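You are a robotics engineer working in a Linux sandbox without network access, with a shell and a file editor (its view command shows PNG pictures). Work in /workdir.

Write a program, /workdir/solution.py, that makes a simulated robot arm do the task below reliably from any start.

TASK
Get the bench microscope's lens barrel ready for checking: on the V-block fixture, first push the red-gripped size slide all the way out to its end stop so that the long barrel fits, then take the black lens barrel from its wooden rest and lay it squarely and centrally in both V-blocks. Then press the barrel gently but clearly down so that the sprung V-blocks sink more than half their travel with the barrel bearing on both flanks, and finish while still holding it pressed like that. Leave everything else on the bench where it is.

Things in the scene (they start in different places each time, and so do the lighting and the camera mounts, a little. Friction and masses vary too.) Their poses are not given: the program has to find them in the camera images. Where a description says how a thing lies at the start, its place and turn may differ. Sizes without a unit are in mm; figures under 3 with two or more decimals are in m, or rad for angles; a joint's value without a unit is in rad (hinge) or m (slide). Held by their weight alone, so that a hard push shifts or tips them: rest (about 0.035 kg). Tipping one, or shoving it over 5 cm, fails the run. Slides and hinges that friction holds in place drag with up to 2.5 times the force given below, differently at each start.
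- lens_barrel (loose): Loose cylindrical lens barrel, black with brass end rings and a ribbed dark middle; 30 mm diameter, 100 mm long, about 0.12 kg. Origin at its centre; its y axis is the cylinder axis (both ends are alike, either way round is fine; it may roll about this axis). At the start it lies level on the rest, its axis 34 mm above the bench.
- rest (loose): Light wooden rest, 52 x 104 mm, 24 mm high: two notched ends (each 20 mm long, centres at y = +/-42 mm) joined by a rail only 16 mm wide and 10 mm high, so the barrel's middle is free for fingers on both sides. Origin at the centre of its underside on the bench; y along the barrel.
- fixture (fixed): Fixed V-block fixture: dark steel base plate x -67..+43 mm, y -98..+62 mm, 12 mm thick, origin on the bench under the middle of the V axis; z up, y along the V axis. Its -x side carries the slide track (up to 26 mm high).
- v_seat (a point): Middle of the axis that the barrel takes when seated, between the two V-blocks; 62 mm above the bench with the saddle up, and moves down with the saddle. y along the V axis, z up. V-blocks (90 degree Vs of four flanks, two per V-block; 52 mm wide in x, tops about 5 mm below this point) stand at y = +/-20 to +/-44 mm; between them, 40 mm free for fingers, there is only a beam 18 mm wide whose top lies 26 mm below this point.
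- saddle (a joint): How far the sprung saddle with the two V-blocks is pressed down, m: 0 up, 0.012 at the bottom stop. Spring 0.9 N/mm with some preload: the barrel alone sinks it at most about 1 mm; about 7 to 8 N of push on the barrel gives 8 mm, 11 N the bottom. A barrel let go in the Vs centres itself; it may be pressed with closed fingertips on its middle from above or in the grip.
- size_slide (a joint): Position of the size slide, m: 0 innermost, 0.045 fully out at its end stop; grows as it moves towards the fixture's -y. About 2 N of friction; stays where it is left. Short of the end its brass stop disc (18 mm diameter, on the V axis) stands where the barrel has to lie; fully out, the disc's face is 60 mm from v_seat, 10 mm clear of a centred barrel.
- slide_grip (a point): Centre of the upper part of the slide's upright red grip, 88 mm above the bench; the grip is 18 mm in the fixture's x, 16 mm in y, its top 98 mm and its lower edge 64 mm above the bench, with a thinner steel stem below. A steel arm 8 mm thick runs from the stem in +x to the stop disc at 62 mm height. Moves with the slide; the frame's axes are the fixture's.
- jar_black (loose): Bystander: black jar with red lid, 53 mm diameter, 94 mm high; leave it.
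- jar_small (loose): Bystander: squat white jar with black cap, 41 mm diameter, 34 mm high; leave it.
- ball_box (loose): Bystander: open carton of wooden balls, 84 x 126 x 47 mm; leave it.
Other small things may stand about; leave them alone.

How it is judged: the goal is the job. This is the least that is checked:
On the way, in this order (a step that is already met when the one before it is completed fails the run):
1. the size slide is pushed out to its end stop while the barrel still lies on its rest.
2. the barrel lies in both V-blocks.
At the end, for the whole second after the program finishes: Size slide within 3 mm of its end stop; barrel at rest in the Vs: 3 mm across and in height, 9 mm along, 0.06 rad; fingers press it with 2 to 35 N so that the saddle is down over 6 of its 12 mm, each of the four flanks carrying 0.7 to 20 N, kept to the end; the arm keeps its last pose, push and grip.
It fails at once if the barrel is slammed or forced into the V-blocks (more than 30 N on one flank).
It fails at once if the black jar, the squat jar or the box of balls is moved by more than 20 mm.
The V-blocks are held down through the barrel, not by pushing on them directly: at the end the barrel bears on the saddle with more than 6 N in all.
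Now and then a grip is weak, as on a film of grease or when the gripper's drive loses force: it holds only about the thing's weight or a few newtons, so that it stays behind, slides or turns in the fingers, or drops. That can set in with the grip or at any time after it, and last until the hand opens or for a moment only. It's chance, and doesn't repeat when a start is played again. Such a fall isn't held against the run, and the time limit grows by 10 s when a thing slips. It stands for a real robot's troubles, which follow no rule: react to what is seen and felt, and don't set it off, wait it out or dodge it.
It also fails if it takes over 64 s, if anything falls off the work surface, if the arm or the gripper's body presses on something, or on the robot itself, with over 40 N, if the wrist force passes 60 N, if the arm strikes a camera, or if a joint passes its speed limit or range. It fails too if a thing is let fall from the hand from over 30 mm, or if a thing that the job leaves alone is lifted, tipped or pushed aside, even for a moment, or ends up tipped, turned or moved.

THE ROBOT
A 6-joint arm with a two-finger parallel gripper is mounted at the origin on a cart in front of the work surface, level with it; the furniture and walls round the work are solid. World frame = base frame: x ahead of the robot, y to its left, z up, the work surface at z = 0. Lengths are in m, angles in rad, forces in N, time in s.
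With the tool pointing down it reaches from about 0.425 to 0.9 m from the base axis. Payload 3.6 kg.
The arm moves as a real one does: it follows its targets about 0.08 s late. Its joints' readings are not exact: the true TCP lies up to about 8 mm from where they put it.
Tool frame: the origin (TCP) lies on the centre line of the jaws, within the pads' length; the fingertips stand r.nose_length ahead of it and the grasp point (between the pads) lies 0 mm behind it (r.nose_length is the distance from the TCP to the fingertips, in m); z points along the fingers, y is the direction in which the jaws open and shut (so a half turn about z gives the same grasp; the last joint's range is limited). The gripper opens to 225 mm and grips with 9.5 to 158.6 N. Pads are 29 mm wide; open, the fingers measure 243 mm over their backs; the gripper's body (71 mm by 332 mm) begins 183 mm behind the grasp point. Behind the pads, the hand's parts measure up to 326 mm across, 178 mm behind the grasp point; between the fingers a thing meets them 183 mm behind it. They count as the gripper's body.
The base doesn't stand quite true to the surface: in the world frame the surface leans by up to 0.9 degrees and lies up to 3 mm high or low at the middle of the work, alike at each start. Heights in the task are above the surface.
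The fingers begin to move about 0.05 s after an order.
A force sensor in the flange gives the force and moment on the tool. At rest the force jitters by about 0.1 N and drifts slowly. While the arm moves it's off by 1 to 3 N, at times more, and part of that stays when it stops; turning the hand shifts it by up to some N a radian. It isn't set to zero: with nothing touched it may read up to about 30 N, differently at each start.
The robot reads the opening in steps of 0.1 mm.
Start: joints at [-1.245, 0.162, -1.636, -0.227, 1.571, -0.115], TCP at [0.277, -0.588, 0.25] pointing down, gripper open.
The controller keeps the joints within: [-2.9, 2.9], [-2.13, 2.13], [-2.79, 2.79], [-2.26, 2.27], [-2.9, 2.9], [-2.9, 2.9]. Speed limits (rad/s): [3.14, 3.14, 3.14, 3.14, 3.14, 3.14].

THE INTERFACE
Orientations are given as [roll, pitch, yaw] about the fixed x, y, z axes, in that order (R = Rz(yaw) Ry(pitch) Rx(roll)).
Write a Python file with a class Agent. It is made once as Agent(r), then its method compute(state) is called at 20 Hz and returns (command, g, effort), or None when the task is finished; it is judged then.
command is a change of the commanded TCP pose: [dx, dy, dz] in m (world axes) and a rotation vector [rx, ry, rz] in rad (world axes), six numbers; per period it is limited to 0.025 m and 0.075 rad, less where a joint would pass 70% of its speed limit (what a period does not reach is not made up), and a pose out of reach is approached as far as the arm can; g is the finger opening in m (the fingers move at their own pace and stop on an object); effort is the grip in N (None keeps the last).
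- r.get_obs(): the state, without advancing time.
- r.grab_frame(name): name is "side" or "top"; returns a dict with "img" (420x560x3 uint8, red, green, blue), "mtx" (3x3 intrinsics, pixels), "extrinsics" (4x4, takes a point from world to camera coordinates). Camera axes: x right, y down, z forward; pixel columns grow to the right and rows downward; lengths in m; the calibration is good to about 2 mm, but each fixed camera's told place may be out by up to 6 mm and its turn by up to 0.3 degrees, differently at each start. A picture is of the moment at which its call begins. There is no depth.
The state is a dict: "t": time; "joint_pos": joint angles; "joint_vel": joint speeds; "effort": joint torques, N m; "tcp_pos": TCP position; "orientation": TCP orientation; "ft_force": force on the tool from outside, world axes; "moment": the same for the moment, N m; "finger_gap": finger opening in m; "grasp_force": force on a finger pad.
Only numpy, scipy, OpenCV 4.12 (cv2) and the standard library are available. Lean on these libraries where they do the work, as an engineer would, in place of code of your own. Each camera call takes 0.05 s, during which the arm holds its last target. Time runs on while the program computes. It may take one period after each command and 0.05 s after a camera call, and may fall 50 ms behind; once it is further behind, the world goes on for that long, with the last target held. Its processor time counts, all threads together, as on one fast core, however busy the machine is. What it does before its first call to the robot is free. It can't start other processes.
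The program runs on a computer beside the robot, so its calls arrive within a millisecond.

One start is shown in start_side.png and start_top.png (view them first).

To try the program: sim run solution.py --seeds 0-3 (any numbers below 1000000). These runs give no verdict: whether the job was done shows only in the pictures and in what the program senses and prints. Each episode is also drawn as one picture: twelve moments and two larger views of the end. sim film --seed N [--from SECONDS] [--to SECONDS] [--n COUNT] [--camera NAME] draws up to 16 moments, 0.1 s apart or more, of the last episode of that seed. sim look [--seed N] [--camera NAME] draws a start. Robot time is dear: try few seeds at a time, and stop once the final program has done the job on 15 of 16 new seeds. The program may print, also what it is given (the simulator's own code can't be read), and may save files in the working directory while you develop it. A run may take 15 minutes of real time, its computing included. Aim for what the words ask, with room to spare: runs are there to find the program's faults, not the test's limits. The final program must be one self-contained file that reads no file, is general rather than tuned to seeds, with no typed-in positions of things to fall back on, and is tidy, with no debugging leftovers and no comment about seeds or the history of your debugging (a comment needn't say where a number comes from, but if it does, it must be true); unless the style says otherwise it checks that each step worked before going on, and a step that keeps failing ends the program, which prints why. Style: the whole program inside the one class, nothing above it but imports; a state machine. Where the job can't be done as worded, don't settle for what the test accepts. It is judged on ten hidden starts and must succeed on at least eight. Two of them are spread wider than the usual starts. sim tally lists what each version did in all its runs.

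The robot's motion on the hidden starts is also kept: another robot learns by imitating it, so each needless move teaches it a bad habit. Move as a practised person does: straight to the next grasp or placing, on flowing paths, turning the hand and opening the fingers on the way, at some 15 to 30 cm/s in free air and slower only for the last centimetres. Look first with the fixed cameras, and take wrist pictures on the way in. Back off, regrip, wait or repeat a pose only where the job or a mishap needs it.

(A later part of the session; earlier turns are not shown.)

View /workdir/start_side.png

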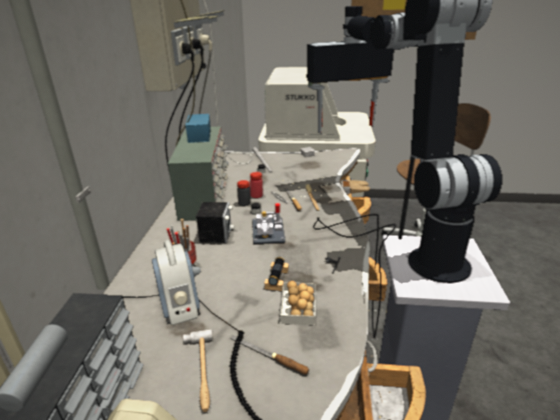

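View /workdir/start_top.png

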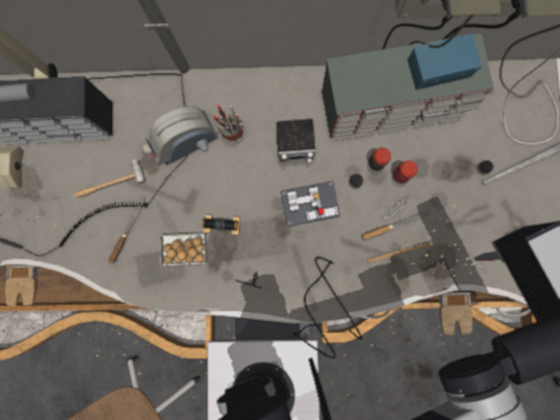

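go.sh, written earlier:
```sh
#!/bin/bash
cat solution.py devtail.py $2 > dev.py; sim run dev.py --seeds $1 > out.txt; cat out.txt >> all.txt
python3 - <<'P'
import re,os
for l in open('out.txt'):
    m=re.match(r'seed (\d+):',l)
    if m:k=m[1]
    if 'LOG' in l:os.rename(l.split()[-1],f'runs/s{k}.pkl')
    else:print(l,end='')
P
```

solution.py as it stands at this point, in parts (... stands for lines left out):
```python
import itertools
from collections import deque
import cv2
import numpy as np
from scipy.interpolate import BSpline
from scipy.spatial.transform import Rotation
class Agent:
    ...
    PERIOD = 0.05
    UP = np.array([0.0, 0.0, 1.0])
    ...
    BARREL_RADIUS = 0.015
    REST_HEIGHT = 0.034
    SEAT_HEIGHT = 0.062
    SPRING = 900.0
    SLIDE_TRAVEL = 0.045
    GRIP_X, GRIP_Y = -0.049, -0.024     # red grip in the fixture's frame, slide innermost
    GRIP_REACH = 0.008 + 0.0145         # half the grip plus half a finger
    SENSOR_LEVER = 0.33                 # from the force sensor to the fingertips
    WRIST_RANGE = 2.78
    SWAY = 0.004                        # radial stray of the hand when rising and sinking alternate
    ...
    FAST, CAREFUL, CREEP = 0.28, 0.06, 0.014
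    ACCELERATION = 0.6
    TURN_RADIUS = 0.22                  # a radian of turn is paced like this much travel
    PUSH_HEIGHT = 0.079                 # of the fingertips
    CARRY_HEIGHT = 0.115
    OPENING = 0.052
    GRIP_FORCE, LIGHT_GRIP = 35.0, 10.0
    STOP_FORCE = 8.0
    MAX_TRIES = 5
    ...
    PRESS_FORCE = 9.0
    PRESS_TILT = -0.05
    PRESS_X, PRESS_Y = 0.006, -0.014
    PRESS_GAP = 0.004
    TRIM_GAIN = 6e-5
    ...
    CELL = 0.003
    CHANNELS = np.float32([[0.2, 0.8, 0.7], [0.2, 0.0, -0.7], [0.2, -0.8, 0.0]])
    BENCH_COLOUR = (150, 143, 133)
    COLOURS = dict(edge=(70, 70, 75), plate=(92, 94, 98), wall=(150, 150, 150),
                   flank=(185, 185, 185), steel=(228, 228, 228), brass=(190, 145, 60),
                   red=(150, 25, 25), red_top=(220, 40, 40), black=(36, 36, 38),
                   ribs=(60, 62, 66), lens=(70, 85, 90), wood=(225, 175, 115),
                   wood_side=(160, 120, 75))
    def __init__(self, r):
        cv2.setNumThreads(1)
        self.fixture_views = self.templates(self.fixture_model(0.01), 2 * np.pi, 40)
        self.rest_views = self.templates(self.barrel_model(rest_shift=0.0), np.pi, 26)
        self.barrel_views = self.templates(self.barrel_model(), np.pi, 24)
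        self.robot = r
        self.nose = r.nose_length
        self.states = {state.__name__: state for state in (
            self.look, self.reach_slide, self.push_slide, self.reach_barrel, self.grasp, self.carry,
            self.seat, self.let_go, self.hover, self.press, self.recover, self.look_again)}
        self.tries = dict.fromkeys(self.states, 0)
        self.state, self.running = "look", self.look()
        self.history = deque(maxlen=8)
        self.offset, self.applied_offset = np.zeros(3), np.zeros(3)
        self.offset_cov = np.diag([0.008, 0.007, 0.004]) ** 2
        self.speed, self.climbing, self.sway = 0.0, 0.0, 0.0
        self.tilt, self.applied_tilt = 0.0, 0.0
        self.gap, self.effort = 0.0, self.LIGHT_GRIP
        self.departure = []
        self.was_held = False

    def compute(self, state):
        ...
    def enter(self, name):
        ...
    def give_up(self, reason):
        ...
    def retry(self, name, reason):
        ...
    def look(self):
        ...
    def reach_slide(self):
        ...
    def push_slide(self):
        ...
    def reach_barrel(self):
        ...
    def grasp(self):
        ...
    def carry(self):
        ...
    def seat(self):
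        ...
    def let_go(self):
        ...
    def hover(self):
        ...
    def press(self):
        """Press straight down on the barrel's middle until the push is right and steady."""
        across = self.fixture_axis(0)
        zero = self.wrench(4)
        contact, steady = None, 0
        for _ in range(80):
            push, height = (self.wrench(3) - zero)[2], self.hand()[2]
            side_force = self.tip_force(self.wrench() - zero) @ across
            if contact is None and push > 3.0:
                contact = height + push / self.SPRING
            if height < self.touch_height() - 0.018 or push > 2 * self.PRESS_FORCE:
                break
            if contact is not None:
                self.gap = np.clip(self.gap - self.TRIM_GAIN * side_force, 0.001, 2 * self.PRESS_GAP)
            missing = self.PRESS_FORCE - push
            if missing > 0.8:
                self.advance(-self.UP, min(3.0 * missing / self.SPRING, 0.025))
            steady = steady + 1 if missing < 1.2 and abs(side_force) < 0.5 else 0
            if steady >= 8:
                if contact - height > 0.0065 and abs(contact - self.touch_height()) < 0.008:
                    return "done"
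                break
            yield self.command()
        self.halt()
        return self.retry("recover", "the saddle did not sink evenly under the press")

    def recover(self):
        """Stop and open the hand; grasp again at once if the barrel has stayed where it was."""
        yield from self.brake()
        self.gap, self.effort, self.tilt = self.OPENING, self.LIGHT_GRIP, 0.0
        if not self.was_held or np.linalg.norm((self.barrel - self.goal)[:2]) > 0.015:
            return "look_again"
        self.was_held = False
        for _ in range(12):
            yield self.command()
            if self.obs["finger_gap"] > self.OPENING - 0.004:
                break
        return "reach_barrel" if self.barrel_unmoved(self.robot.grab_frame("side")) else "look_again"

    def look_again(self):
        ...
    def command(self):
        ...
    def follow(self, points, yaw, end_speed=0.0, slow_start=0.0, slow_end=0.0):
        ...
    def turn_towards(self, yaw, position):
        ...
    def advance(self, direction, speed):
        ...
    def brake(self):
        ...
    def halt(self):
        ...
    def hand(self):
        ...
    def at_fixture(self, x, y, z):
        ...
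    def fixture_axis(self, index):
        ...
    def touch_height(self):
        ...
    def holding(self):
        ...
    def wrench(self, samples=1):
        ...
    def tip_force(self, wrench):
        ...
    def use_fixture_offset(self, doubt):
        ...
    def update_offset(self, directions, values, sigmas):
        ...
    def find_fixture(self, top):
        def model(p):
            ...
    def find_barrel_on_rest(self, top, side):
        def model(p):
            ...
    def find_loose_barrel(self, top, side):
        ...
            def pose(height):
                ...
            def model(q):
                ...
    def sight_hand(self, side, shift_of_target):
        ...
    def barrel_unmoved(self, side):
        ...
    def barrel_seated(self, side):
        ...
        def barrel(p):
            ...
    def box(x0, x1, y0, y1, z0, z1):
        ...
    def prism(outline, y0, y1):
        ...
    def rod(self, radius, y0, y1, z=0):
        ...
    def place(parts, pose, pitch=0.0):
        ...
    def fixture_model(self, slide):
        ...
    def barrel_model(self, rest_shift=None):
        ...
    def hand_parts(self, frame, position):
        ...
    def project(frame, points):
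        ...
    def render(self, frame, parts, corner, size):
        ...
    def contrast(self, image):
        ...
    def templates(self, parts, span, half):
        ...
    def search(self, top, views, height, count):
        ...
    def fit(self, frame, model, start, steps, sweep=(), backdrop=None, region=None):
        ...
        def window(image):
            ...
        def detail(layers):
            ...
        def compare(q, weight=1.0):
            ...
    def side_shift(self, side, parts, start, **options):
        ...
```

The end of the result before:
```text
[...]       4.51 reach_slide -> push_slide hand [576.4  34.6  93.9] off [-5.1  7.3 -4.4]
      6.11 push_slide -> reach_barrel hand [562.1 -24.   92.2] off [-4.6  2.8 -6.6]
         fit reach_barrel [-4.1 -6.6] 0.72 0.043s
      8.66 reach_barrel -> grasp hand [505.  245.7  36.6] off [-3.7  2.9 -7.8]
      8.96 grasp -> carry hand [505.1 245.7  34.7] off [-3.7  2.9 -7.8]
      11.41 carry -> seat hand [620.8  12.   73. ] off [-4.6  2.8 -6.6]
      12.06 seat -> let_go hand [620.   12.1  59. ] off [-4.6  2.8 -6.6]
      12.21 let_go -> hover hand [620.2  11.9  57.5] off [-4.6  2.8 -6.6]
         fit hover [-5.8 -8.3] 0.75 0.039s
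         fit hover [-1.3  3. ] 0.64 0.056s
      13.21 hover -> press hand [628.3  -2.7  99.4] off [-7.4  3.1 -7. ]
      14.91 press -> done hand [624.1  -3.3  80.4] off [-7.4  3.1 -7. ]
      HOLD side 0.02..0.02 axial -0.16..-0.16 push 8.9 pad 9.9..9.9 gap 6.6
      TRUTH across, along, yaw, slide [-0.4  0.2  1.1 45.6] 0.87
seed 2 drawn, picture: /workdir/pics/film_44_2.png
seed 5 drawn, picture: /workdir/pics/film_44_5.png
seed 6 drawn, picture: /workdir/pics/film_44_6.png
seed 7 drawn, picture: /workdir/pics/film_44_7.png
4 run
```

```bash
cd /workdir; sed -i 's/0.001, 2 \* self.PRESS_GAP)/0.001, 0.01)/' solution.py; cat > drop.py <<'E'
Dev=Agent
class Agent(Dev):
    AFTER=True
    dropped=False
    def command(s):
        c,g,e=super().command()
        if s.state=='carry' and not s.dropped:
            if not hasattr(s,'frac'):
                s.frac=[.02,.2,.45,.7,.85,.95][int(s.fixture[0]*1000)%6];print('  DROP at',s.frac)
            f=np.linalg.norm((s.obs['tcp_pos']-s.offset-s.barrel[:3])[:2])/np.linalg.norm((s.fixture-s.barrel)[:2])
            if f>s.frac: g=.04
        if s.state=='recover' or s.state=='look_again': s.dropped=True
        return c,g,e
E
./go.sh 8-13 drop.py
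```

```text
seed 8: ran (36.9 s, 5.9 s of it while the program computed)
  peaks (forces smoothed over 0.04 s; joint_speed as a share of its limit): {'wrist_N': 37.34, 'joint_speed': 0.37}
  printed:
      1.12 look -> reach_slide hand [ 277.2 -587.6  249. ] off [0. 0. 0.]
         fit reach_slide [  1.6 -17.4] 0.96 0.024s
      4.22 reach_slide -> push_slide hand [494.2 -25.5  94.3] off [-1.5  8.4 -4.6]
      5.72 push_slide -> reach_barrel hand [504.9 -83.4  92.1] off [-1.2  5.6 -6. ]
         fit reach_barrel [  0.3 -16.5] 0.91 0.035s
      8.12 reach_barrel -> grasp hand [644.1  83.3  36.3] off [-2.   5.7 -8.7]
      8.43 grasp -> carry hand [643.9  83.3  34.8] off [-2.   5.7 -8.7]
      DROP at 0.45
    9.7 s: the barrel slipped from the fingers
      9.68 carry -> recover hand [574.8   7.2 114.2] off [-1.2  5.6 -6. ]
      9.82 recover -> look_again hand [551.7 -14.1 112.9] off [-1.2  5.6 -6. ]
         fit look_again [665.6  41.4 725.5] 0.79 0.032s
         fit look_again [14.2 25.8  0.3] 0.59 0.032s
         fit look_again [  345.4  -319.6 -1395. ] 0.56 0.028s
         fit look_again [ 47.2 -85.   -5.6] 0.22 0.052s
         fit look_again [  703.7  -259.7 -1409.1] 0.61 0.008s
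         fit look_again [ 43.4 -10.9  -3.7] 0.08 0.058s
         fit look_again [  659.7  -266.9 -1408.1] 0.60 0.044s
         fit look_again [   7.8 -107.3   -3.5] 0.11 0.032s
         fit look_again [ 1.3 -4.7] 0.59 0.008s
         fit look_again [665.6  41.4 725.4] 0.79 0.028s
         fit look_again [15.  23.3  0. ] 0.59 0.036s
         fit look_again [  345.7  -320.9 -1398.6] 0.56 0.036s
         fit look_again [ 47.4 -86.8  -6.3] 0.21 0.052s
         fit look_again [  701.2  -261.2 -1409.5] 0.65 0.012s
         fit look_again [ 9.7 13.8 -6.2] 0.07 0.052s
         fit look_again [  660.2  -268.  -1406. ] 0.61 0.042s
         fit look_again [  6.9 -39.1  -3.5] 0.11 0.041s
         fit look_again [ 1.4 -4.7] 0.60 0.004s
      11.99 look_again -> reach_barrel hand [ 488.7 -257.8  170.6] off [-1.2  5.6 -6. ]
         fit reach_barrel [  0.6 -16.6] 0.90 0.032s
    15.0 s: the fingers met something on the way down
      15.03 reach_barrel -> recover hand [670.7  42.1  26.8] off [-1.3  5.8 -9.4]
      15.03 recover -> look_again hand [670.7  42.1  26.8] off [-1.3  5.8 -9.4]
         fit look_again [665.7  41.4 726.8] 0.79 0.024s
         fit look_again [14.9 23.   0.1] 0.61 0.028s
         fit look_again [ 552.4  205.7 1168.5] 0.25 0.041s
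         fit look_again [ 30.  173.9   3.5] 0.20 0.087s
         fit look_again [ 575.5 -205.1 1096.4] 0.38 0.016s
         fit look_again [ 57.1 -64.9   5.1] 0.10 0.066s
         fit look_again [  824.    457.3 -1554.7] 0.38 0.040s
         fit look_again [ 33.4 403.    1. ] 0.22 0.092s
         fit look_again [ 1.3 -4.6] 0.62 0.003s
         fit look_again [665.5  41.4 727.6] 0.79 0.028s
         fit look_again [15.1 24.8  0.1] 0.61 0.032s
         fit look_again [ 552.5  205.7 1184.5] 0.26 0.044s
         fit look_again [ 30.  150.    2.3] 0.19 0.072s
         fit look_again [  823.6   457.3 -1557.5] 0.37 0.036s
         fit look_again [ 33.4 393.    1.3] 0.21 0.084s
         fit look_again [ 575.5 -207.4 1096.8] 0.38 0.016s
         fit look_again [ 55.4 -52.2   5.2] 0.10 0.056s
         fit look_again [ 1.2 -4.6] 0.62 0.004s
      17.59 look_again -> reach_barrel hand [ 622.9 -254.1  170.5] off [-1.3  5.8 -9.4]
         fit reach_barrel [  0.7 -16.1] 0.92 0.040s
    20.4 s: the fingers met something on the way down
      20.44 reach_barrel -> recover hand [669.6  41.6  26.2] off [-1.1  5.8 -9.1]
      20.44 recover -> look_again hand [669.6  41.6  26.2] off [-1.1  5.8 -9.1]
         fit look_again [665.5  41.4 726.9] 0.79 0.020s
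         fit look_again [15.2 24.1  0.2] 0.64 0.028s
         fit look_again [ 552.5  206.  1161.3] 0.26 0.036s
         fit look_again [ 30.3 183.    3.4] 0.20 0.068s
         fit look_again [  823.9   457.1 -1555.4] 0.38 0.036s
         fit look_again [ 33.2 396.1   1. ] 0.21 0.088s
         fit look_again [ 574.8 -205.1 1082.8] 0.38 0.008s
         fit look_again [ 55.8 -21.5  -6.6] 0.23 0.052s
         fit look_again [ 1.1 -4.5] 0.64 0.004s
         fit look_again [665.6  41.5 727. ] 0.79 0.032s
         fit look_again [15.3 24.9 -0. ] 0.64 0.032s
         fit look_again [ 552.4  205.9 1175.1] 0.25 0.044s
         fit look_again [ 30.4 171.8   3.5] 0.20 0.072s
         fit look_again [  824.1   457.2 -1549.1] 0.38 0.040s
         fit look_again [ 33.4 393.2   0.7] 0.21 0.096s
         fit look_again [ 574.8 -207.7 1087.8] 0.39 0.019s
         fit look_again [ 55.8 -47.6  -6.4] 0.22 0.056s
         fit look_again [ 1.2 -4.4] 0.64 0.004s
      22.94 look_again -> reach_barrel hand [ 621.5 -254.5  170.5] off [-1.1  5.8 -9.1]
         fit reach_barrel [  0.8 -16.1] 0.92 0.032s
    25.8 s: the fingers met something on the way down
      25.80 reach_barrel -> recover hand [669.9  42.2  26.4] off [-1.   5.8 -9.3]
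      25.80 recover -> look_again hand [669.9  42.2  26.4] off [-1.   5.8 -9.3]
         fit look_again [665.6  41.4 729.3] 0.80 0.020s
         fit look_again [15.4 25.4  0.1] 0.64 0.032s
         fit look_again [ 552.5  205.8 1190.6] 0.27 0.040s
         fit look_again [ 30.5 150.4   3.4] 0.20 0.076s
         fit look_again [  824.    457.3 -1549.3] 0.37 0.036s
         fit look_again [ 33.6 399.2   0.9] 0.22 0.088s
         fit look_again [ 574.2 -203.8 1112.5] 0.37 0.044s
         fit look_again [ 55.2 -15.8  -7.1] 0.31 0.059s
         fit look_again [ 1.1 -4.4] 0.65 0.004s
         fit look_again [665.6  41.4 729. ] 0.80 0.020s
         fit look_again [15.3 22.7  0. ] 0.64 0.040s
         fit look_again [ 552.3  205.9 1172.3] 0.25 0.044s
         fit look_again [ 30.6 176.1   4.2] 0.20 0.080s
         fit look_again [  823.9   457.  -1553.6] 0.37 0.036s
         fit look_again [ 33.6 402.7   0.9] 0.21 0.096s
         fit look_again [ 574.8 -206.7 1089.4] 0.37 0.020s
         fit look_again [ 55.4 -34.5  -6.7] 0.24 0.060s
         fit look_again [ 1.  -4.4] 0.64 0.008s
      28.38 look_again -> reach_barrel hand [ 622.2 -253.7  170.6] off [-1.   5.8 -9.3]
         fit reach_barrel [  0.7 -16.2] 0.92 0.036s
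    31.2 s: the fingers met something on the way down
      31.23 reach_barrel -> recover hand [669.8  41.8  26.5] off [-1.   5.8 -9.3]
      31.23 recover -> look_again hand [669.8  41.8  26.5] off [-1.   5.8 -9.3]
         fit look_again [665.5  41.4 729.6] 0.81 0.016s
         fit look_again [15.3 22.5  0. ] 0.64 0.039s
         fit look_again [ 552.4  206.  1163.4] 0.25 0.046s
         fit look_again [ 30.5 174.7   2.7] 0.19 0.076s
         fit look_again [ 574.8 -205.1 1080.4] 0.37 0.012s
         fit look_again [ 56.4 -39.   -0.1] 0.05 0.046s
         fit look_again [  822.6   456.8 -1554.4] 0.36 0.039s
         fit look_again [ 33.5 399.6   2.2] 0.21 0.098s
         fit look_again [ 1.  -4.5] 0.65 0.004s
         fit look_again [665.5  41.3 732.2] 0.80 0.024s
         fit look_again [15.2 23.8 -0. ] 0.64 0.036s
         fit look_again [ 552.4  205.9 1167.5] 0.25 0.040s
         fit look_again [ 30.4 169.5   3.1] 0.20 0.078s
         fit look_again [  814.5   456.8 -1553.5] 0.32 0.036s
         fit look_again [ 47.8 449.1   7.4] 0.21 0.089s
         fit look_again [ 574.3 -206.9 1106.7] 0.37 0.040s
         fit look_again [ 53.8 -18.1  -7. ] 0.27 0.060s
         fit look_again [ 1.  -4.4] 0.65 0.000s
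      33.77 look_again -> reach_barrel hand [ 621.9 -254.2  170.6] off [-1.   5.8 -9.3]
    33.8 s: giving up: step 'reach_barrel' keeps failing
      HOLD side -0.08..-0.08 axial 0.27..0.27 push 4.9 pad 0.0..0.0 gap 52.0
seed 9: ran (26.54 s, 3.04 s of it while the program computed)
  peaks (forces smoothed over 0.04 s; joint_speed as a share of its limit): {'wrist_N': 20.92, 'joint_speed': 0.37}
  printed:
      1.12 look -> reach_slide hand [ 277.2 -587.6  249. ] off [0. 0. 0.]
         fit reach_slide [-6.   0.3] 0.96 0.024s
      4.07 reach_slide -> push_slide hand [461.9 -49.5  95.2] off [-9.6  6.1 -3.7]
      5.67 push_slide -> reach_barrel hand [ 471.6 -113.5   91.4] off [-9.   1.6 -6. ]
         fit reach_barrel [-6.9 -0. ] 0.84 0.040s
      8.57 reach_barrel -> grasp hand [588.3 230.8  35.5] off [-12.    1.7  -9.2]
      8.87 grasp -> carry hand [588.  230.9  34.7] off [-12.    1.7  -9.2]
      DROP at 0.2
    10.1 s: the barrel slipped from the fingers
      10.07 carry -> recover hand [563.6 126.9 117. ] off [-12.    1.7  -9.2]
      10.27 recover -> look_again hand [549.4  80.3 116.4] off [-12.    1.7  -9.2]
         fit look_again [439.5  53.1 505.5] 0.79 0.012s
         fit look_again [16.4 20.7 -0. ] 0.67 0.037s
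         fit look_again [  873.9  -211.6 -1471. ] 0.46 0.015s
         fit look_again [56.3 71.2  3.2] 0.13 0.059s
         fit look_again [  824.8  -216.8 -1448.1] 0.32 0.039s
         fit look_again [ 24.2  37.5 -10.9] 0.16 0.065s
         fit look_again [  830.5   459.5 -1552.2] 0.37 0.040s
         fit look_again [ 30.1 473.2   6.3] 0.21 0.100s
         fit look_again [ 4.7 10.7] 0.67 0.000s
         fit look_again [420.8  42.9 511.3] 0.80 0.020s
         fit look_again [16.3 24.6  1.1] 0.77 0.036s
         fit look_again [  873.9  -211.5 -1472.1] 0.46 0.016s
         fit look_again [56.5 75.5  3.3] 0.14 0.060s
         fit look_again [  809.2  -218.5 -1467.9] 0.24 0.036s
         fit look_again [23.8 18.  -9.9] 0.21 0.060s
         fit look_again [  757.5   -71.5 -1293.8] 0.28 0.044s
         fit look_again [ 74.8 -42.5  -2.4] 0.25 0.048s
         fit look_again [ 3.7 10.6] 0.76 0.008s
         fit look_again [414.5  39.3 508. ] 0.80 0.016s
         fit look_again [16.  24.8  1.2] 0.77 0.032s
         fit look_again [  873.8  -211.5 -1472.6] 0.47 0.016s
         fit look_again [ 59.  103.4   3.1] 0.16 0.051s
         fit look_again [  756.5   -72.8 -1231.4] 0.29 0.008s
         fit look_again [ 73.6 -12.2  -1.4] 0.26 0.036s
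         fit look_again [  818.3  -217.5 -1457.9] 0.27 0.034s
         fit look_again [ 24.1  33.2 -15.8] 0.22 0.052s
         fit look_again [ 2.5 10.5] 0.78 0.008s
         fit look_again [414.4  39.2 505.9] 0.80 0.020s
         fit look_again [15.9 27.1  0.1] 0.78 0.032s
         fit look_again [  757.3   -72.6 -1242.8] 0.28 0.030s
         fit look_again [ 74.  -47.7  -3.6] 0.26 0.047s
         fit look_again [  810.8  -218.3 -1464.7] 0.24 0.032s
         fit look_again [ 24.   14.7 -12.4] 0.21 0.052s
         fit look_again [  874.4  -211.5 -1473.2] 0.46 0.016s
         fit look_again [ 60.7 133.6   2.3] 0.17 0.056s
         fit look_again [ 2.5 10.5] 0.78 0.004s
      13.54 look_again -> reach_barrel hand [ 525.6 -170.6  170.5] off [-12.    1.7  -9.2]
         fit reach_barrel [-7.3 -0.4] 0.67 0.048s
      16.23 reach_barrel -> grasp hand [417.2  39.1  21.5] off [-10.4   1.8  -9.5]
      16.53 grasp -> carry hand [415.6  39.9  19.1] off [-10.4   1.8  -9.5]
      18.38 carry -> seat hand [513.2 -58.4  77.5] off [-9.   1.6 -6. ]
      19.03 seat -> let_go hand [511.2 -58.3  61. ] off [-9.   1.6 -6. ]
      19.18 let_go -> hover hand [511.3 -58.3  59.6] off [-9.   1.6 -6. ]
         fit hover [-6.9  0.7] 0.78 0.036s
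         fit hover [-0.5  2.1] 0.66 0.040s
      20.18 hover -> press hand [523.8 -71.1  98.5] off [-10.4   1.5  -6.3]
      21.63 press -> done hand [519.7 -71.2  82.8] off [-10.4   1.5  -6.3]
      HOLD side -0.01..-0.01 axial 3.17..3.17 push 8.6 pad 8.4..8.4 gap 5.4
      TRUTH across, along, yaw, slide [-0.2  0.3  2.9 45.9] 0.84
seed 10: ran (35.13 s, 5.58 s of it while the program computed)
  peaks (forces smoothed over 0.04 s; joint_speed as a share of its limit): {'wrist_N': 46.82, 'joint_speed': 0.33}
  printed:
      1.08 look -> reach_slide hand [ 277.3 -587.6  249.1] off [0. 0. 0.]
         fit reach_slide [-2.6 -3. ] 0.93 0.032s
      4.23 reach_slide -> push_slide hand [431.5 -19.8  94. ] off [-2.4  6.  -3.5]
      5.63 push_slide -> reach_barrel hand [416.7 -69.8  93.8] off [-1.8  0.7 -6.1]
         fit reach_barrel [-4.7 -3.7] 0.95 0.032s
      8.18 reach_barrel -> grasp hand [591.9 105.5  36.7] off [-3.8  0.8 -9.1]
      8.48 grasp -> carry hand [591.8 105.6  34.8] off [-3.8  0.8 -9.1]
      DROP at 0.45
    9.9 s: the barrel slipped from the fingers
      9.88 carry -> recover hand [515.7  13.1 112.6] off [-1.8  0.7 -6.1]
      10.03 recover -> look_again hand [495.4 -13.  115.6] off [-1.8  0.7 -6.1]
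         fit look_again [586.4  53.1 810.8] 0.76 0.024s
         fit look_again [15.  20.3 -0.2] 0.33 0.034s
         fit look_again [  871.3  -210.4 -1484.4] 0.41 0.036s
         fit look_again [63.3 80.1  0.2] 0.24 0.044s
         fit look_again [  823.9   460.3 -1557.5] 0.37 0.036s
         fit look_again [ 15.1 418.3   4.3] 0.09 0.101s
         fit look_again [ 784.2 -118.2   46.6] 0.36 0.016s
         fit look_again [  4.8 137.2   7.1] 0.14 0.053s
         fit look_again [-1.   5.8] 0.34 0.004s
         fit look_again [586.3  53.1 810.3] 0.76 0.024s
         fit look_again [15.  21.1 -0. ] 0.34 0.040s
         fit look_again [  872.7  -210.3 -1485.3] 0.41 0.024s
         fit look_again [65.8 94.2 -0.1] 0.24 0.060s
         fit look_again [  824.6   460.1 -1562.5] 0.37 0.040s
         fit look_again [ 14.9 405.3   3.8] 0.09 0.100s
         fit look_again [ 784.2 -118.4   44.7] 0.36 0.024s
         fit look_again [  3.7 157.1   6.9] 0.15 0.059s
         fit look_again [-1.1  5.8] 0.35 0.004s
      12.04 look_again -> reach_barrel hand [ 433.5 -231.7  170.2] off [-1.8  0.7 -6.1]
         fit reach_barrel [-4.3 -3.6] 0.95 0.043s
    15.1 s: the fingers met something on the way down
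      15.05 reach_barrel -> recover hand [593.8  53.8  37.9] off [-3.6  0.8 -9.1]
      15.05 recover -> look_again hand [593.8  53.8  37.9] off [-3.6  0.8 -9.1]
         fit look_again [586.4  53.1 811.5] 0.78 0.024s
         fit look_again [14.9 24.  -0.3] 0.38 0.031s
         fit look_again [ 662.  -161.4 -772.9] 0.66 0.036s
         fit look_again [ 51.9 240.6   2.2] 0.24 0.060s
         fit look_again [ 471.2 -357.  -771.9] 0.58 0.044s
         fit look_again [  4.4 295.7   0.8] 0.22 0.052s
         fit look_again [  835.8  -213.6 -1448.9] 0.27 0.036s
         fit look_again [  6.  -13.9  14.7] 0.20 0.052s
         fit look_again [-0.8  5.8] 0.37 0.008s
         fit look_again [586.4  53.1 808.7] 0.78 0.024s
         fit look_again [14.9 22.7  0.1] 0.38 0.031s
         fit look_again [  836.9  -213.6 -1433.7] 0.27 0.036s
         fit look_again [ 5.8 -0.7 14.2] 0.20 0.055s
         fit look_again [ 659.4 -167.  -781. ] 0.62 0.020s
         fit look_again [ 75.5 -26.9  -2.1] 0.12 0.048s
         fit look_again [ 471.1 -359.6 -776. ] 0.57 0.044s
         fit look_again [  2.7 274.8   1. ] 0.22 0.052s
         fit look_again [-0.8  5.8] 0.39 0.004s
      17.40 look_again -> reach_barrel hand [ 558.8 -210.1  170.6] off [-3.6  0.8 -9.1]
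         fit reach_barrel [-4.2 -3.2] 0.96 0.036s
    19.9 s: the fingers met something on the way down
      19.88 reach_barrel -> recover hand [590.5  53.7  38.8] off [-3.7  0.8 -8.9]
< truncated lines 250-270 >
....2 -3.2] 0.95 0.036s
    24.8 s: the fingers met something on the way down
      24.76 reach_barrel -> recover hand [591.2  54.2  38.8] off [-3.8  0.8 -8.9]
      24.76 recover -> look_again hand [591.2  54.2  38.8] off [-3.8  0.8 -8.9]
         fit look_again [586.3  53.  811.7] 0.83 0.044s
         fit look_again [14.9 25.   0.1] 0.51 0.040s
         fit look_again [ 657.6 -160.5 -778.4] 0.68 0.051s
         fit look_again [ 79.7 -10.   -1.5] 0.12 0.048s
         fit look_again [ 467.8 -354.4 -776.9] 0.59 0.052s
         fit look_again [  5.7 275.6   4.1] 0.23 0.056s
         fit look_again [  823.4  -215.1 -1465.4] 0.25 0.036s
         fit look_again [58.5 39.4  3.6] 0.18 0.056s
         fit look_again [-0.9  6.1] 0.51 0.004s
         fit look_again [586.3  53.  811.3] 0.83 0.024s
         fit look_again [15.1 25.  -0.1] 0.52 0.032s
         fit look_again [ 657.6 -163.4 -776.2] 0.67 0.039s
         fit look_again [78.3 -8.6 -0.9] 0.12 0.036s
         fit look_again [ 468.3 -357.4 -771.1] 0.58 0.040s
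         fit look_again [  3.7 243.7   3.1] 0.22 0.048s
         fit look_again [  825.7  -214.9 -1460.4] 0.24 0.037s
         fit look_again [ 56.1 -64.9   0.4] 0.17 0.046s
         fit look_again [-0.9  6.1] 0.51 0.004s
      27.18 look_again -> reach_barrel hand [ 556.5 -208.8  170.5] off [-3.8  0.8 -8.9]
         fit reach_barrel [-4.2 -3.6] 0.95 0.040s
    29.6 s: the fingers met something on the way down
      29.62 reach_barrel -> recover hand [589.1  53.5  39.3] off [-3.7  0.8 -9.4]
      29.62 recover -> look_again hand [589.1  53.5  39.3] off [-3.7  0.8 -9.4]
         fit look_again [586.3  52.9 811.4] 0.84 0.026s
         fit look_again [15.  28.4  0. ] 0.55 0.037s
         fit look_again [ 657.4 -157.3 -774.4] 0.69 0.048s
         fit look_again [ 35.1 249.2  -6.9] 0.29 0.064s
         fit look_again [ 464.6 -354.2 -774.5] 0.59 0.052s
         fit look_again [ 50.  124.7  -0.1] 0.11 0.044s
         fit look_again [  823.3  -215.  -1472. ] 0.26 0.040s
         fit look_again [ 57.1 -37.    3. ] 0.17 0.056s
         fit look_again [-0.9  6.1] 0.55 0.004s
         fit look_again [586.3  53.  808.6] 0.84 0.027s
         fit look_again [15. 30.  0.] 0.54 0.032s
         fit look_again [ 656.1 -161.3 -776. ] 0.68 0.032s
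         fit look_again [ 31.2 256.6  -5.3] 0.31 0.060s
         fit look_again [ 465.2 -356.9 -774.7] 0.59 0.052s
         fit look_again [ 51.1 106.5   0.5] 0.12 0.056s
         fit look_again [  823.7  -215.  -1470.3] 0.25 0.036s
         fit look_again [ 56.7 -26.1   2.5] 0.17 0.036s
         fit look_again [-0.9  6.1] 0.55 0.004s
      32.03 look_again -> reach_barrel hand [ 554.2 -208.7  170.5] off [-3.7  0.8 -9.4]
    32.0 s: giving up: step 'reach_barrel' keeps failing
      HOLD side -0.62..-0.62 axial -0.77..-0.77 push 5.4 pad 0.0..0.0 gap 52.0
seed 11: ran (26.68 s, 3.08 s of it while the program computed)
  peaks (forces smoothed over 0.04 s; joint_speed as a share of its limit): {'wrist_N': 11.58, 'joint_speed': 0.34}
  printed:
      1.20 look -> reach_slide hand [ 277.3 -587.6  249.1] off [0. 0. 0.]
         fit reach_slide [ -8.4 -13.2] 0.97 0.035s
      4.00 reach_slide -> push_slide hand [ 479.2 -150.1   94.2] off [ 8.9  9.4 -4.7]
      5.35 push_slide -> reach_barrel hand [ 458.7 -196.9   92.1] off [ 9.5  4.2 -7.2]
         fit reach_barrel [-11.8 -13.2] 0.94 0.044s
      8.35 reach_barrel -> grasp hand [475.8 213.6  35.8] off [ 4.6  4.4 -9.2]
      8.65 grasp -> carry hand [475.3 213.8  34.7] off [ 4.6  4.4 -9.2]
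      DROP at 0.2
    9.9 s: the barrel slipped from the fingers
      9.90 carry -> recover hand [496.9  87.6 117.6] off [ 4.6  4.4 -9.2]
      10.10 recover -> look_again hand [502.5  32.5 117.9] off [ 4.6  4.4 -9.2]
         fit look_again [ 599.5   34.9 -426. ] 0.80 0.017s
         fit look_again [13.9 13.5  3.5] 0.68 0.036s
         fit look_again [ 324.3  -95.5 1044.1] 0.48 0.020s
         fit look_again [ 63.9 -71.6   2. ] 0.07 0.051s
         fit look_again [  875.1  -212.5 -1513.4] 0.30 0.016s
         fit look_again [18.9 32.3 -0.3] 0.11 0.060s
         fit look_again [  814.7   456.5 -1546.7] 0.38 0.040s
         fit look_again [ 62.1 135.3   0.8] 0.09 0.091s
         fit look_again [-20.4  -2.5] 0.68 0.012s
         fit look_again [ 615.4   27.9 -423.6] 0.77 0.016s
         fit look_again [14.5  5.9 -1.5] 0.65 0.032s
         fit look_again [ 326.3  -98.2 1041.3] 0.48 0.024s
         fit look_again [58.5 82.5  0.5] 0.08 0.052s
         fit look_again [  814.6   456.5 -1546.9] 0.38 0.036s
         fit look_again [  50.6 -101.7   -0.6] 0.08 0.096s
         fit look_again [  875.6  -212.5 -1511.7] 0.30 0.020s
         fit look_again [ 29.5 212.1  -2.2] 0.10 0.056s
         fit look_again [-19.   -1.9] 0.65 0.008s
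         fit look_again [ 618.4   26.4 -425.6] 0.79 0.016s
         fit look_again [14.8  3.2 -0.5] 0.64 0.032s
         fit look_again [ 326.3  -98.2 1043.8] 0.48 0.024s
         fit look_again [59.1 80.4  1.9] 0.08 0.041s
         fit look_again [  874.9  -212.5 -1513.5] 0.30 0.024s
         fit look_again [20.8 46.  -1.8] 0.11 0.028s
         fit look_again [  814.6   456.5 -1547.2] 0.37 0.036s
         fit look_again [ 63.8 133.2  -0.8] 0.09 0.083s
         fit look_again [-18.6  -1.7] 0.64 0.008s
         fit look_again [ 618.5   26.5 -424. ] 0.78 0.016s
         fit look_again [15.1  3.  -0. ] 0.64 0.036s
         fit look_again [ 326.4  -98.2 1043.9] 0.48 0.024s
         fit look_again [59.1 82.1  2.4] 0.08 0.056s
         fit look_again [  814.7   456.4 -1548.6] 0.38 0.040s
         fit look_again [ 63.7 123.7  -0.7] 0.09 0.092s
         fit look_again [  874.7  -212.6 -1510.2] 0.30 0.024s
         fit look_again [21.1 47.4 -1. ] 0.11 0.036s
         fit look_again [-18.5  -1.7] 0.65 0.004s
      13.36 look_again -> reach_barrel hand [ 460.5 -193.5  170.3] off [ 4.6  4.4 -9.2]
         fit reach_barrel [-11.1 -13.5] 0.95 0.036s
      16.22 reach_barrel -> grasp hand [621.7  27.5  19.4] off [  6.8   4.5 -10.8]
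      16.52 grasp -> carry hand [621.4  27.6  18.7] off [  6.8   4.5 -10.8]
      18.72 carry -> seat hand [ 522.4 -168.7   76. ] off [ 9.5  4.2 -7.2]
      19.22 seat -> let_go hand [ 522.3 -169.4   65. ] off [ 9.5  4.2 -7.2]
      19.37 let_go -> hover hand [ 522.4 -169.4   63.4] off [ 9.5  4.2 -7.2]
         fit hover [-12.  -10.9] 0.89 0.032s
         fit hover [-0.9 -1.1] 0.74 0.036s
      20.32 hover -> press hand [ 529.8 -186.6  100.4] off [ 5.5  4.6 -6.3]
      21.87 press -> done hand [ 524.1 -184.9   81.9] off [ 5.5  4.6 -6.3]
      HOLD side 0.01..0.01 axial 1.02..1.02 push 8.6 pad 9.4..9.4 gap 5.7
      TRUTH across, along, yaw, slide [-0.4 -1.  -0.3 45.1] 0.83
seed 12: ran (31.27 s, 3.38 s of it while the program computed)
  peaks (forces smoothed over 0.04 s; joint_speed as a share of its limit): {'wrist_N': 30.46, 'joint_speed': 0.31}
  printed:
      1.04 look -> reach_slide hand [ 277.3 -587.6  249.1] off [0. 0. 0.]
         fit reach_slide [-4.9 -9.7] 0.94 0.034s
      4.59 reach_slide -> push_slide hand [515.4  81.   93.7] off [-4.5  6.  -3.5]
      6.24 push_slide -> reach_barrel hand [498.   21.5  94.1] off [-3.7 -1.1 -7.1]
         fit reach_barrel [-6.  -7.7] 0.53 0.042s
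      8.49 reach_barrel -> grasp hand [530.  251.1  36.3] off [-6.  -1.1 -7.9]
      8.79 grasp -> carry hand [529.7 251.1  34.7] off [-6.  -1.1 -7.9]
      DROP at 0.02
    9.7 s: the barrel slipped from the fingers
      9.69 carry -> recover hand [539.  214.8 112.7] off [-6.  -1.1 -7.9]
      9.89 recover -> look_again hand [548.8 161.3 118.8] off [-6.  -1.1 -7.9]
         fit look_again [662.3 201.7 -75.2] 0.78 0.020s
         fit look_again [12.2 10.   1.6] 0.79 0.028s
         fit look_again [ 757.   -73.9 1224.5] 0.31 0.016s
         fit look_again [ 74.6 244.1  -2. ] 0.13 0.052s
         fit look_again [ 780.7 -222.9 1276. ] 0.27 0.036s
         fit look_again [64.5 42.8 -3.5] 0.33 0.056s
         fit look_again [ 407.9  -75.8 1245.3] 0.34 0.035s
         fit look_again [ 23.5 -17.8  -0.4] 0.14 0.052s
         fit look_again [-1.9  1.5] 0.79 0.008s
         fit look_again [667.7 201.5 -74.4] 0.77 0.012s
         fit look_again [14.9 16.1 -1.6] 0.75 0.036s
         fit look_again [ 750.5  -72.6 1227.9] 0.31 0.044s
         fit look_again [  8.5 190.3   3. ] 0.11 0.064s
         fit look_again [ 780.  -223.8 1281.8] 0.26 0.044s
         fit look_again [67.1 44.9 -4.1] 0.32 0.064s
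         fit look_again [ 409.5  -77.1 1242.8] 0.34 0.020s
         fit look_again [ 25.4 -20.7  -2.1] 0.15 0.068s
         fit look_again [-0.4  1.7] 0.75 0.012s
         fit look_again [667.7 201.5 -73.7] 0.78 0.016s
         fit look_again [15.  13.8 -0. ] 0.75 0.032s
         fit look_again [ 750.6  -72.6 1229.9] 0.32 0.050s
         fit look_again [  7.5 117.2 -15.5] 0.13 0.064s
         fit look_again [ 781.7 -224.3 1284.6] 0.26 0.040s
         fit look_again [ 56.5 228.5  -7.2] 0.32 0.060s
         fit look_again [ 409.5  -77.1 1242.9] 0.34 0.024s
         fit look_again [ 25.8 -30.6  -0.7] 0.14 0.064s
         fit look_again [-0.3  1.6] 0.75 0.004s
      12.59 look_again -> reach_barrel hand [557.1 -99.  170.5] off [-6.  -1.1 -7.9]
         fit reach_barrel [-6.8 -9.3] 0.88 0.039s
    15.2 s: the fingers met something on the way down
      15.23 reach_barrel -> recover hand [675.3 204.8  45. ] off [ -6.4  -0.9 -11.5]
      15.23 recover -> look_again hand [675.3 204.8  45. ] off [ -6.4  -0.9 -11.5]
         fit look_again [667.7 201.5 -74.2] 0.78 0.016s
         fit look_again [14.9 13.4  0. ] 0.75 0.032s
         fit look_again [ 594.3 -109.1  -17.9] 0.36 0.016s
         fit look_again [  28.7 -223.     2.9] 0.22 0.052s
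         fit look_again [  821.7   461.  -1549.9] 0.31 0.040s
         fit look_again [ 29.8 413.9   6.5] 0.20 0.096s
         fit look_again [ 652.3  -18.4 1310.7] 0.36 0.044s
         fit look_again [43.2 15.9 -9.8] 0.18 0.064s
         fit look_again [-0.4  1.6] 0.75 0.004s
         fit look_again [667.7 201.5 -74.2] 0.78 0.012s
         fit look_again [14.9 12.9  0. ] 0.75 0.032s
         fit look_again [ 594.1 -111.6  -12.2] 0.36 0.012s
         fit look_again [  26.8 -201.4    1.9] 0.20 0.052s
         fit look_again [  823.9   461.1 -1549.1] 0.33 0.036s
         fit look_again [ 29.7 412.1   4.3] 0.20 0.092s
         fit look_again [ 652.2  -20.5 1308.3] 0.35 0.036s
         fit look_again [41.7 21.7 -9.8] 0.19 0.064s
         fit look_again [-0.4  1.6] 0.75 0.008s
      17.74 look_again -> reach_barrel hand [ 697.8 -109.6  170.6] off [ -6.4  -0.9 -11.5]
         fit reach_barrel [-6.6 -9.3] 0.85 0.036s
      20.75 reach_barrel -> grasp hand [670.7 204.   18.9] off [ -6.2  -0.9 -11.5]
      21.05 grasp -> carry hand [671.  204.1  18.6] off [ -6.2  -0.9 -11.5]
      23.05 carry -> seat hand [558.3  55.8  79. ] off [-3.7 -1.1 -7.1]
      23.75 seat -> let_go hand [558.   55.1  61. ] off [-3.7 -1.1 -7.1]
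      23.90 let_go -> hover hand [558.2  55.1  59.5] off [-3.7 -1.1 -7.1]
         fit hover [ -6.1 -10.1] 0.80 0.039s
         fit hover [-1.1  2.5] 0.68 0.044s
      24.90 hover -> press hand [565.4  40.4  99.1] off [-5.9 -0.9 -8. ]
      26.40 press -> done hand [561.1  39.6  83.4] off [-5.9 -0.9 -8. ]
      HOLD side -0.00..-0.00 axial -0.41..-0.41 push 8.7 pad 9.0..9.0 gap 5.8
      TRUTH across, along, yaw, slide [-0.4  0.3  4.7 46.3] 0.85
seed 13: ran (25.43 s, 2.48 s of it while the program computed)
  peaks (forces smoothed over 0.04 s; joint_speed as a share of its limit): {'wrist_N': 17.42, 'joint_speed': 0.43}
  printed:
      1.07 look -> reach_slide hand [ 277.3 -587.6  249. ] off [0. 0. 0.]
         fit reach_slide [  2.  -12.1] 0.91 0.028s
      3.97 reach_slide -> push_slide hand [455.8 -97.5  94. ] off [-6.2  7.7 -4.6]
      5.62 push_slide -> reach_barrel hand [ 438.3 -158.    89.7] off [-5.6  2.3 -7.3]
         fit reach_barrel [ -0.7 -10.3] 0.76 0.034s
      8.22 reach_barrel -> grasp hand [466.4 142.8  37. ] off [-8.6  2.3 -7. ]
      8.52 grasp -> carry hand [466.  142.6  34.8] off [-8.6  2.3 -7. ]
      DROP at 0.2
    9.7 s: the barrel slipped from the fingers
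      9.67 carry -> recover hand [476.9  50.4 110.9] off [-8.6  2.3 -7. ]
      9.87 recover -> look_again hand [484.1   3.8 114.7] off [-8.6  2.3 -7. ]
         fit look_again [ 553.     0.6 -479.7] 0.90 0.028s
         fit look_again [12.9  4.3  0.3] 0.73 0.028s
         fit look_again [  871.   -211.  -1462.5] 0.51 0.035s
         fit look_again [53.3 15.8 -1.4] 0.18 0.055s
         fit look_again [ 643.  -283.9 1141.2] 0.35 0.020s
         fit look_again [57.4 45.7  3.5] 0.22 0.039s
         fit look_again [  828.8   459.5 -1559.2] 0.38 0.036s
         fit look_again [ 28.9 456.4   3.7] 0.21 0.094s
         fit look_again [ 7.2 -1.1] 0.74 0.008s
         fit look_again [ 560.9   -3.6 -466.8] 0.85 0.024s
         fit look_again [14.7  2.4 -0.5] 0.78 0.036s
         fit look_again [  872.8  -210.8 -1463.4] 0.50 0.016s
         fit look_again [55.8  4.7 -3.2] 0.16 0.052s
         fit look_again [ 640.6 -285.5 1135.1] 0.34 0.044s
         fit look_again [ 14.7 239.3  -6.6] 0.21 0.056s
         fit look_again [  828.3   459.9 -1563.8] 0.37 0.040s
         fit look_again [ 30.9 448.3   3.9] 0.21 0.092s
         fit look_again [ 7.6 -0.7] 0.78 0.008s
         fit look_again [ 561.2   -3.9 -477.3] 0.84 0.020s
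         fit look_again [15.  -0.4 -0.5] 0.77 0.024s
         fit look_again [  872.9  -210.8 -1464.2] 0.50 0.020s
         fit look_again [ 66.7 196.6   3.2] 0.19 0.051s
         fit look_again [ 641.  -285.7 1135.4] 0.35 0.044s
         fit look_again [ 15.4 227.2  -6.3] 0.21 0.056s
         fit look_again [  828.5   459.5 -1558.6] 0.37 0.036s
         fit look_again [ 30.9 454.7   4.4] 0.21 0.092s
         fit look_again [ 8.  -0.6] 0.77 0.008s
      12.44 look_again -> reach_barrel hand [ 435.5 -214.2  170.5] off [-8.6  2.3 -7. ]
         fit reach_barrel [  0.5 -11.3] 0.90 0.036s
      15.15 reach_barrel -> grasp hand [564.1  -3.3  20.8] off [-7.7  2.5 -9.7]
      15.45 grasp -> carry hand [563.4  -3.1  18.7] off [-7.7  2.5 -9.7]
      17.30 carry -> seat hand [ 499.8 -120.2   78.1] off [-5.6  2.3 -7.3]
      17.90 seat -> let_go hand [ 499.3 -121.4   63. ] off [-5.6  2.3 -7.3]
      18.05 let_go -> hover hand [ 499.3 -121.4   61.5] off [-5.6  2.3 -7.3]
         fit hover [  0.1 -10.6] 0.83 0.032s
         fit hover [-0.8  0.8] 0.71 0.039s
      19.05 hover -> press hand [ 508.2 -137.6   99.6] off [-8.2  2.5 -7. ]
      20.60 press -> done hand [ 503.1 -136.5   82.9] off [-8.2  2.5 -7. ]
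      HOLD side -0.02..-0.02 axial 2.70..2.70 push 9.1 pad 9.2..9.2 gap 6.3
      TRUTH across, along, yaw, slide [-0.1 -0.6 -3.1 45.1] 0.84
seed 8 drawn, picture: /workdir/pics/film_50_8.png
seed 9 drawn, picture: /workdir/pics/film_50_9.png
seed 10 drawn, picture: /workdir/pics/film_50_10.png
seed 11 drawn, picture: /workdir/pics/film_50_11.png
seed 12 drawn, picture: /workdir/pics/film_50_12.png
seed 13 drawn, picture: /workdir/pics/film_50_13.png
6 run
```

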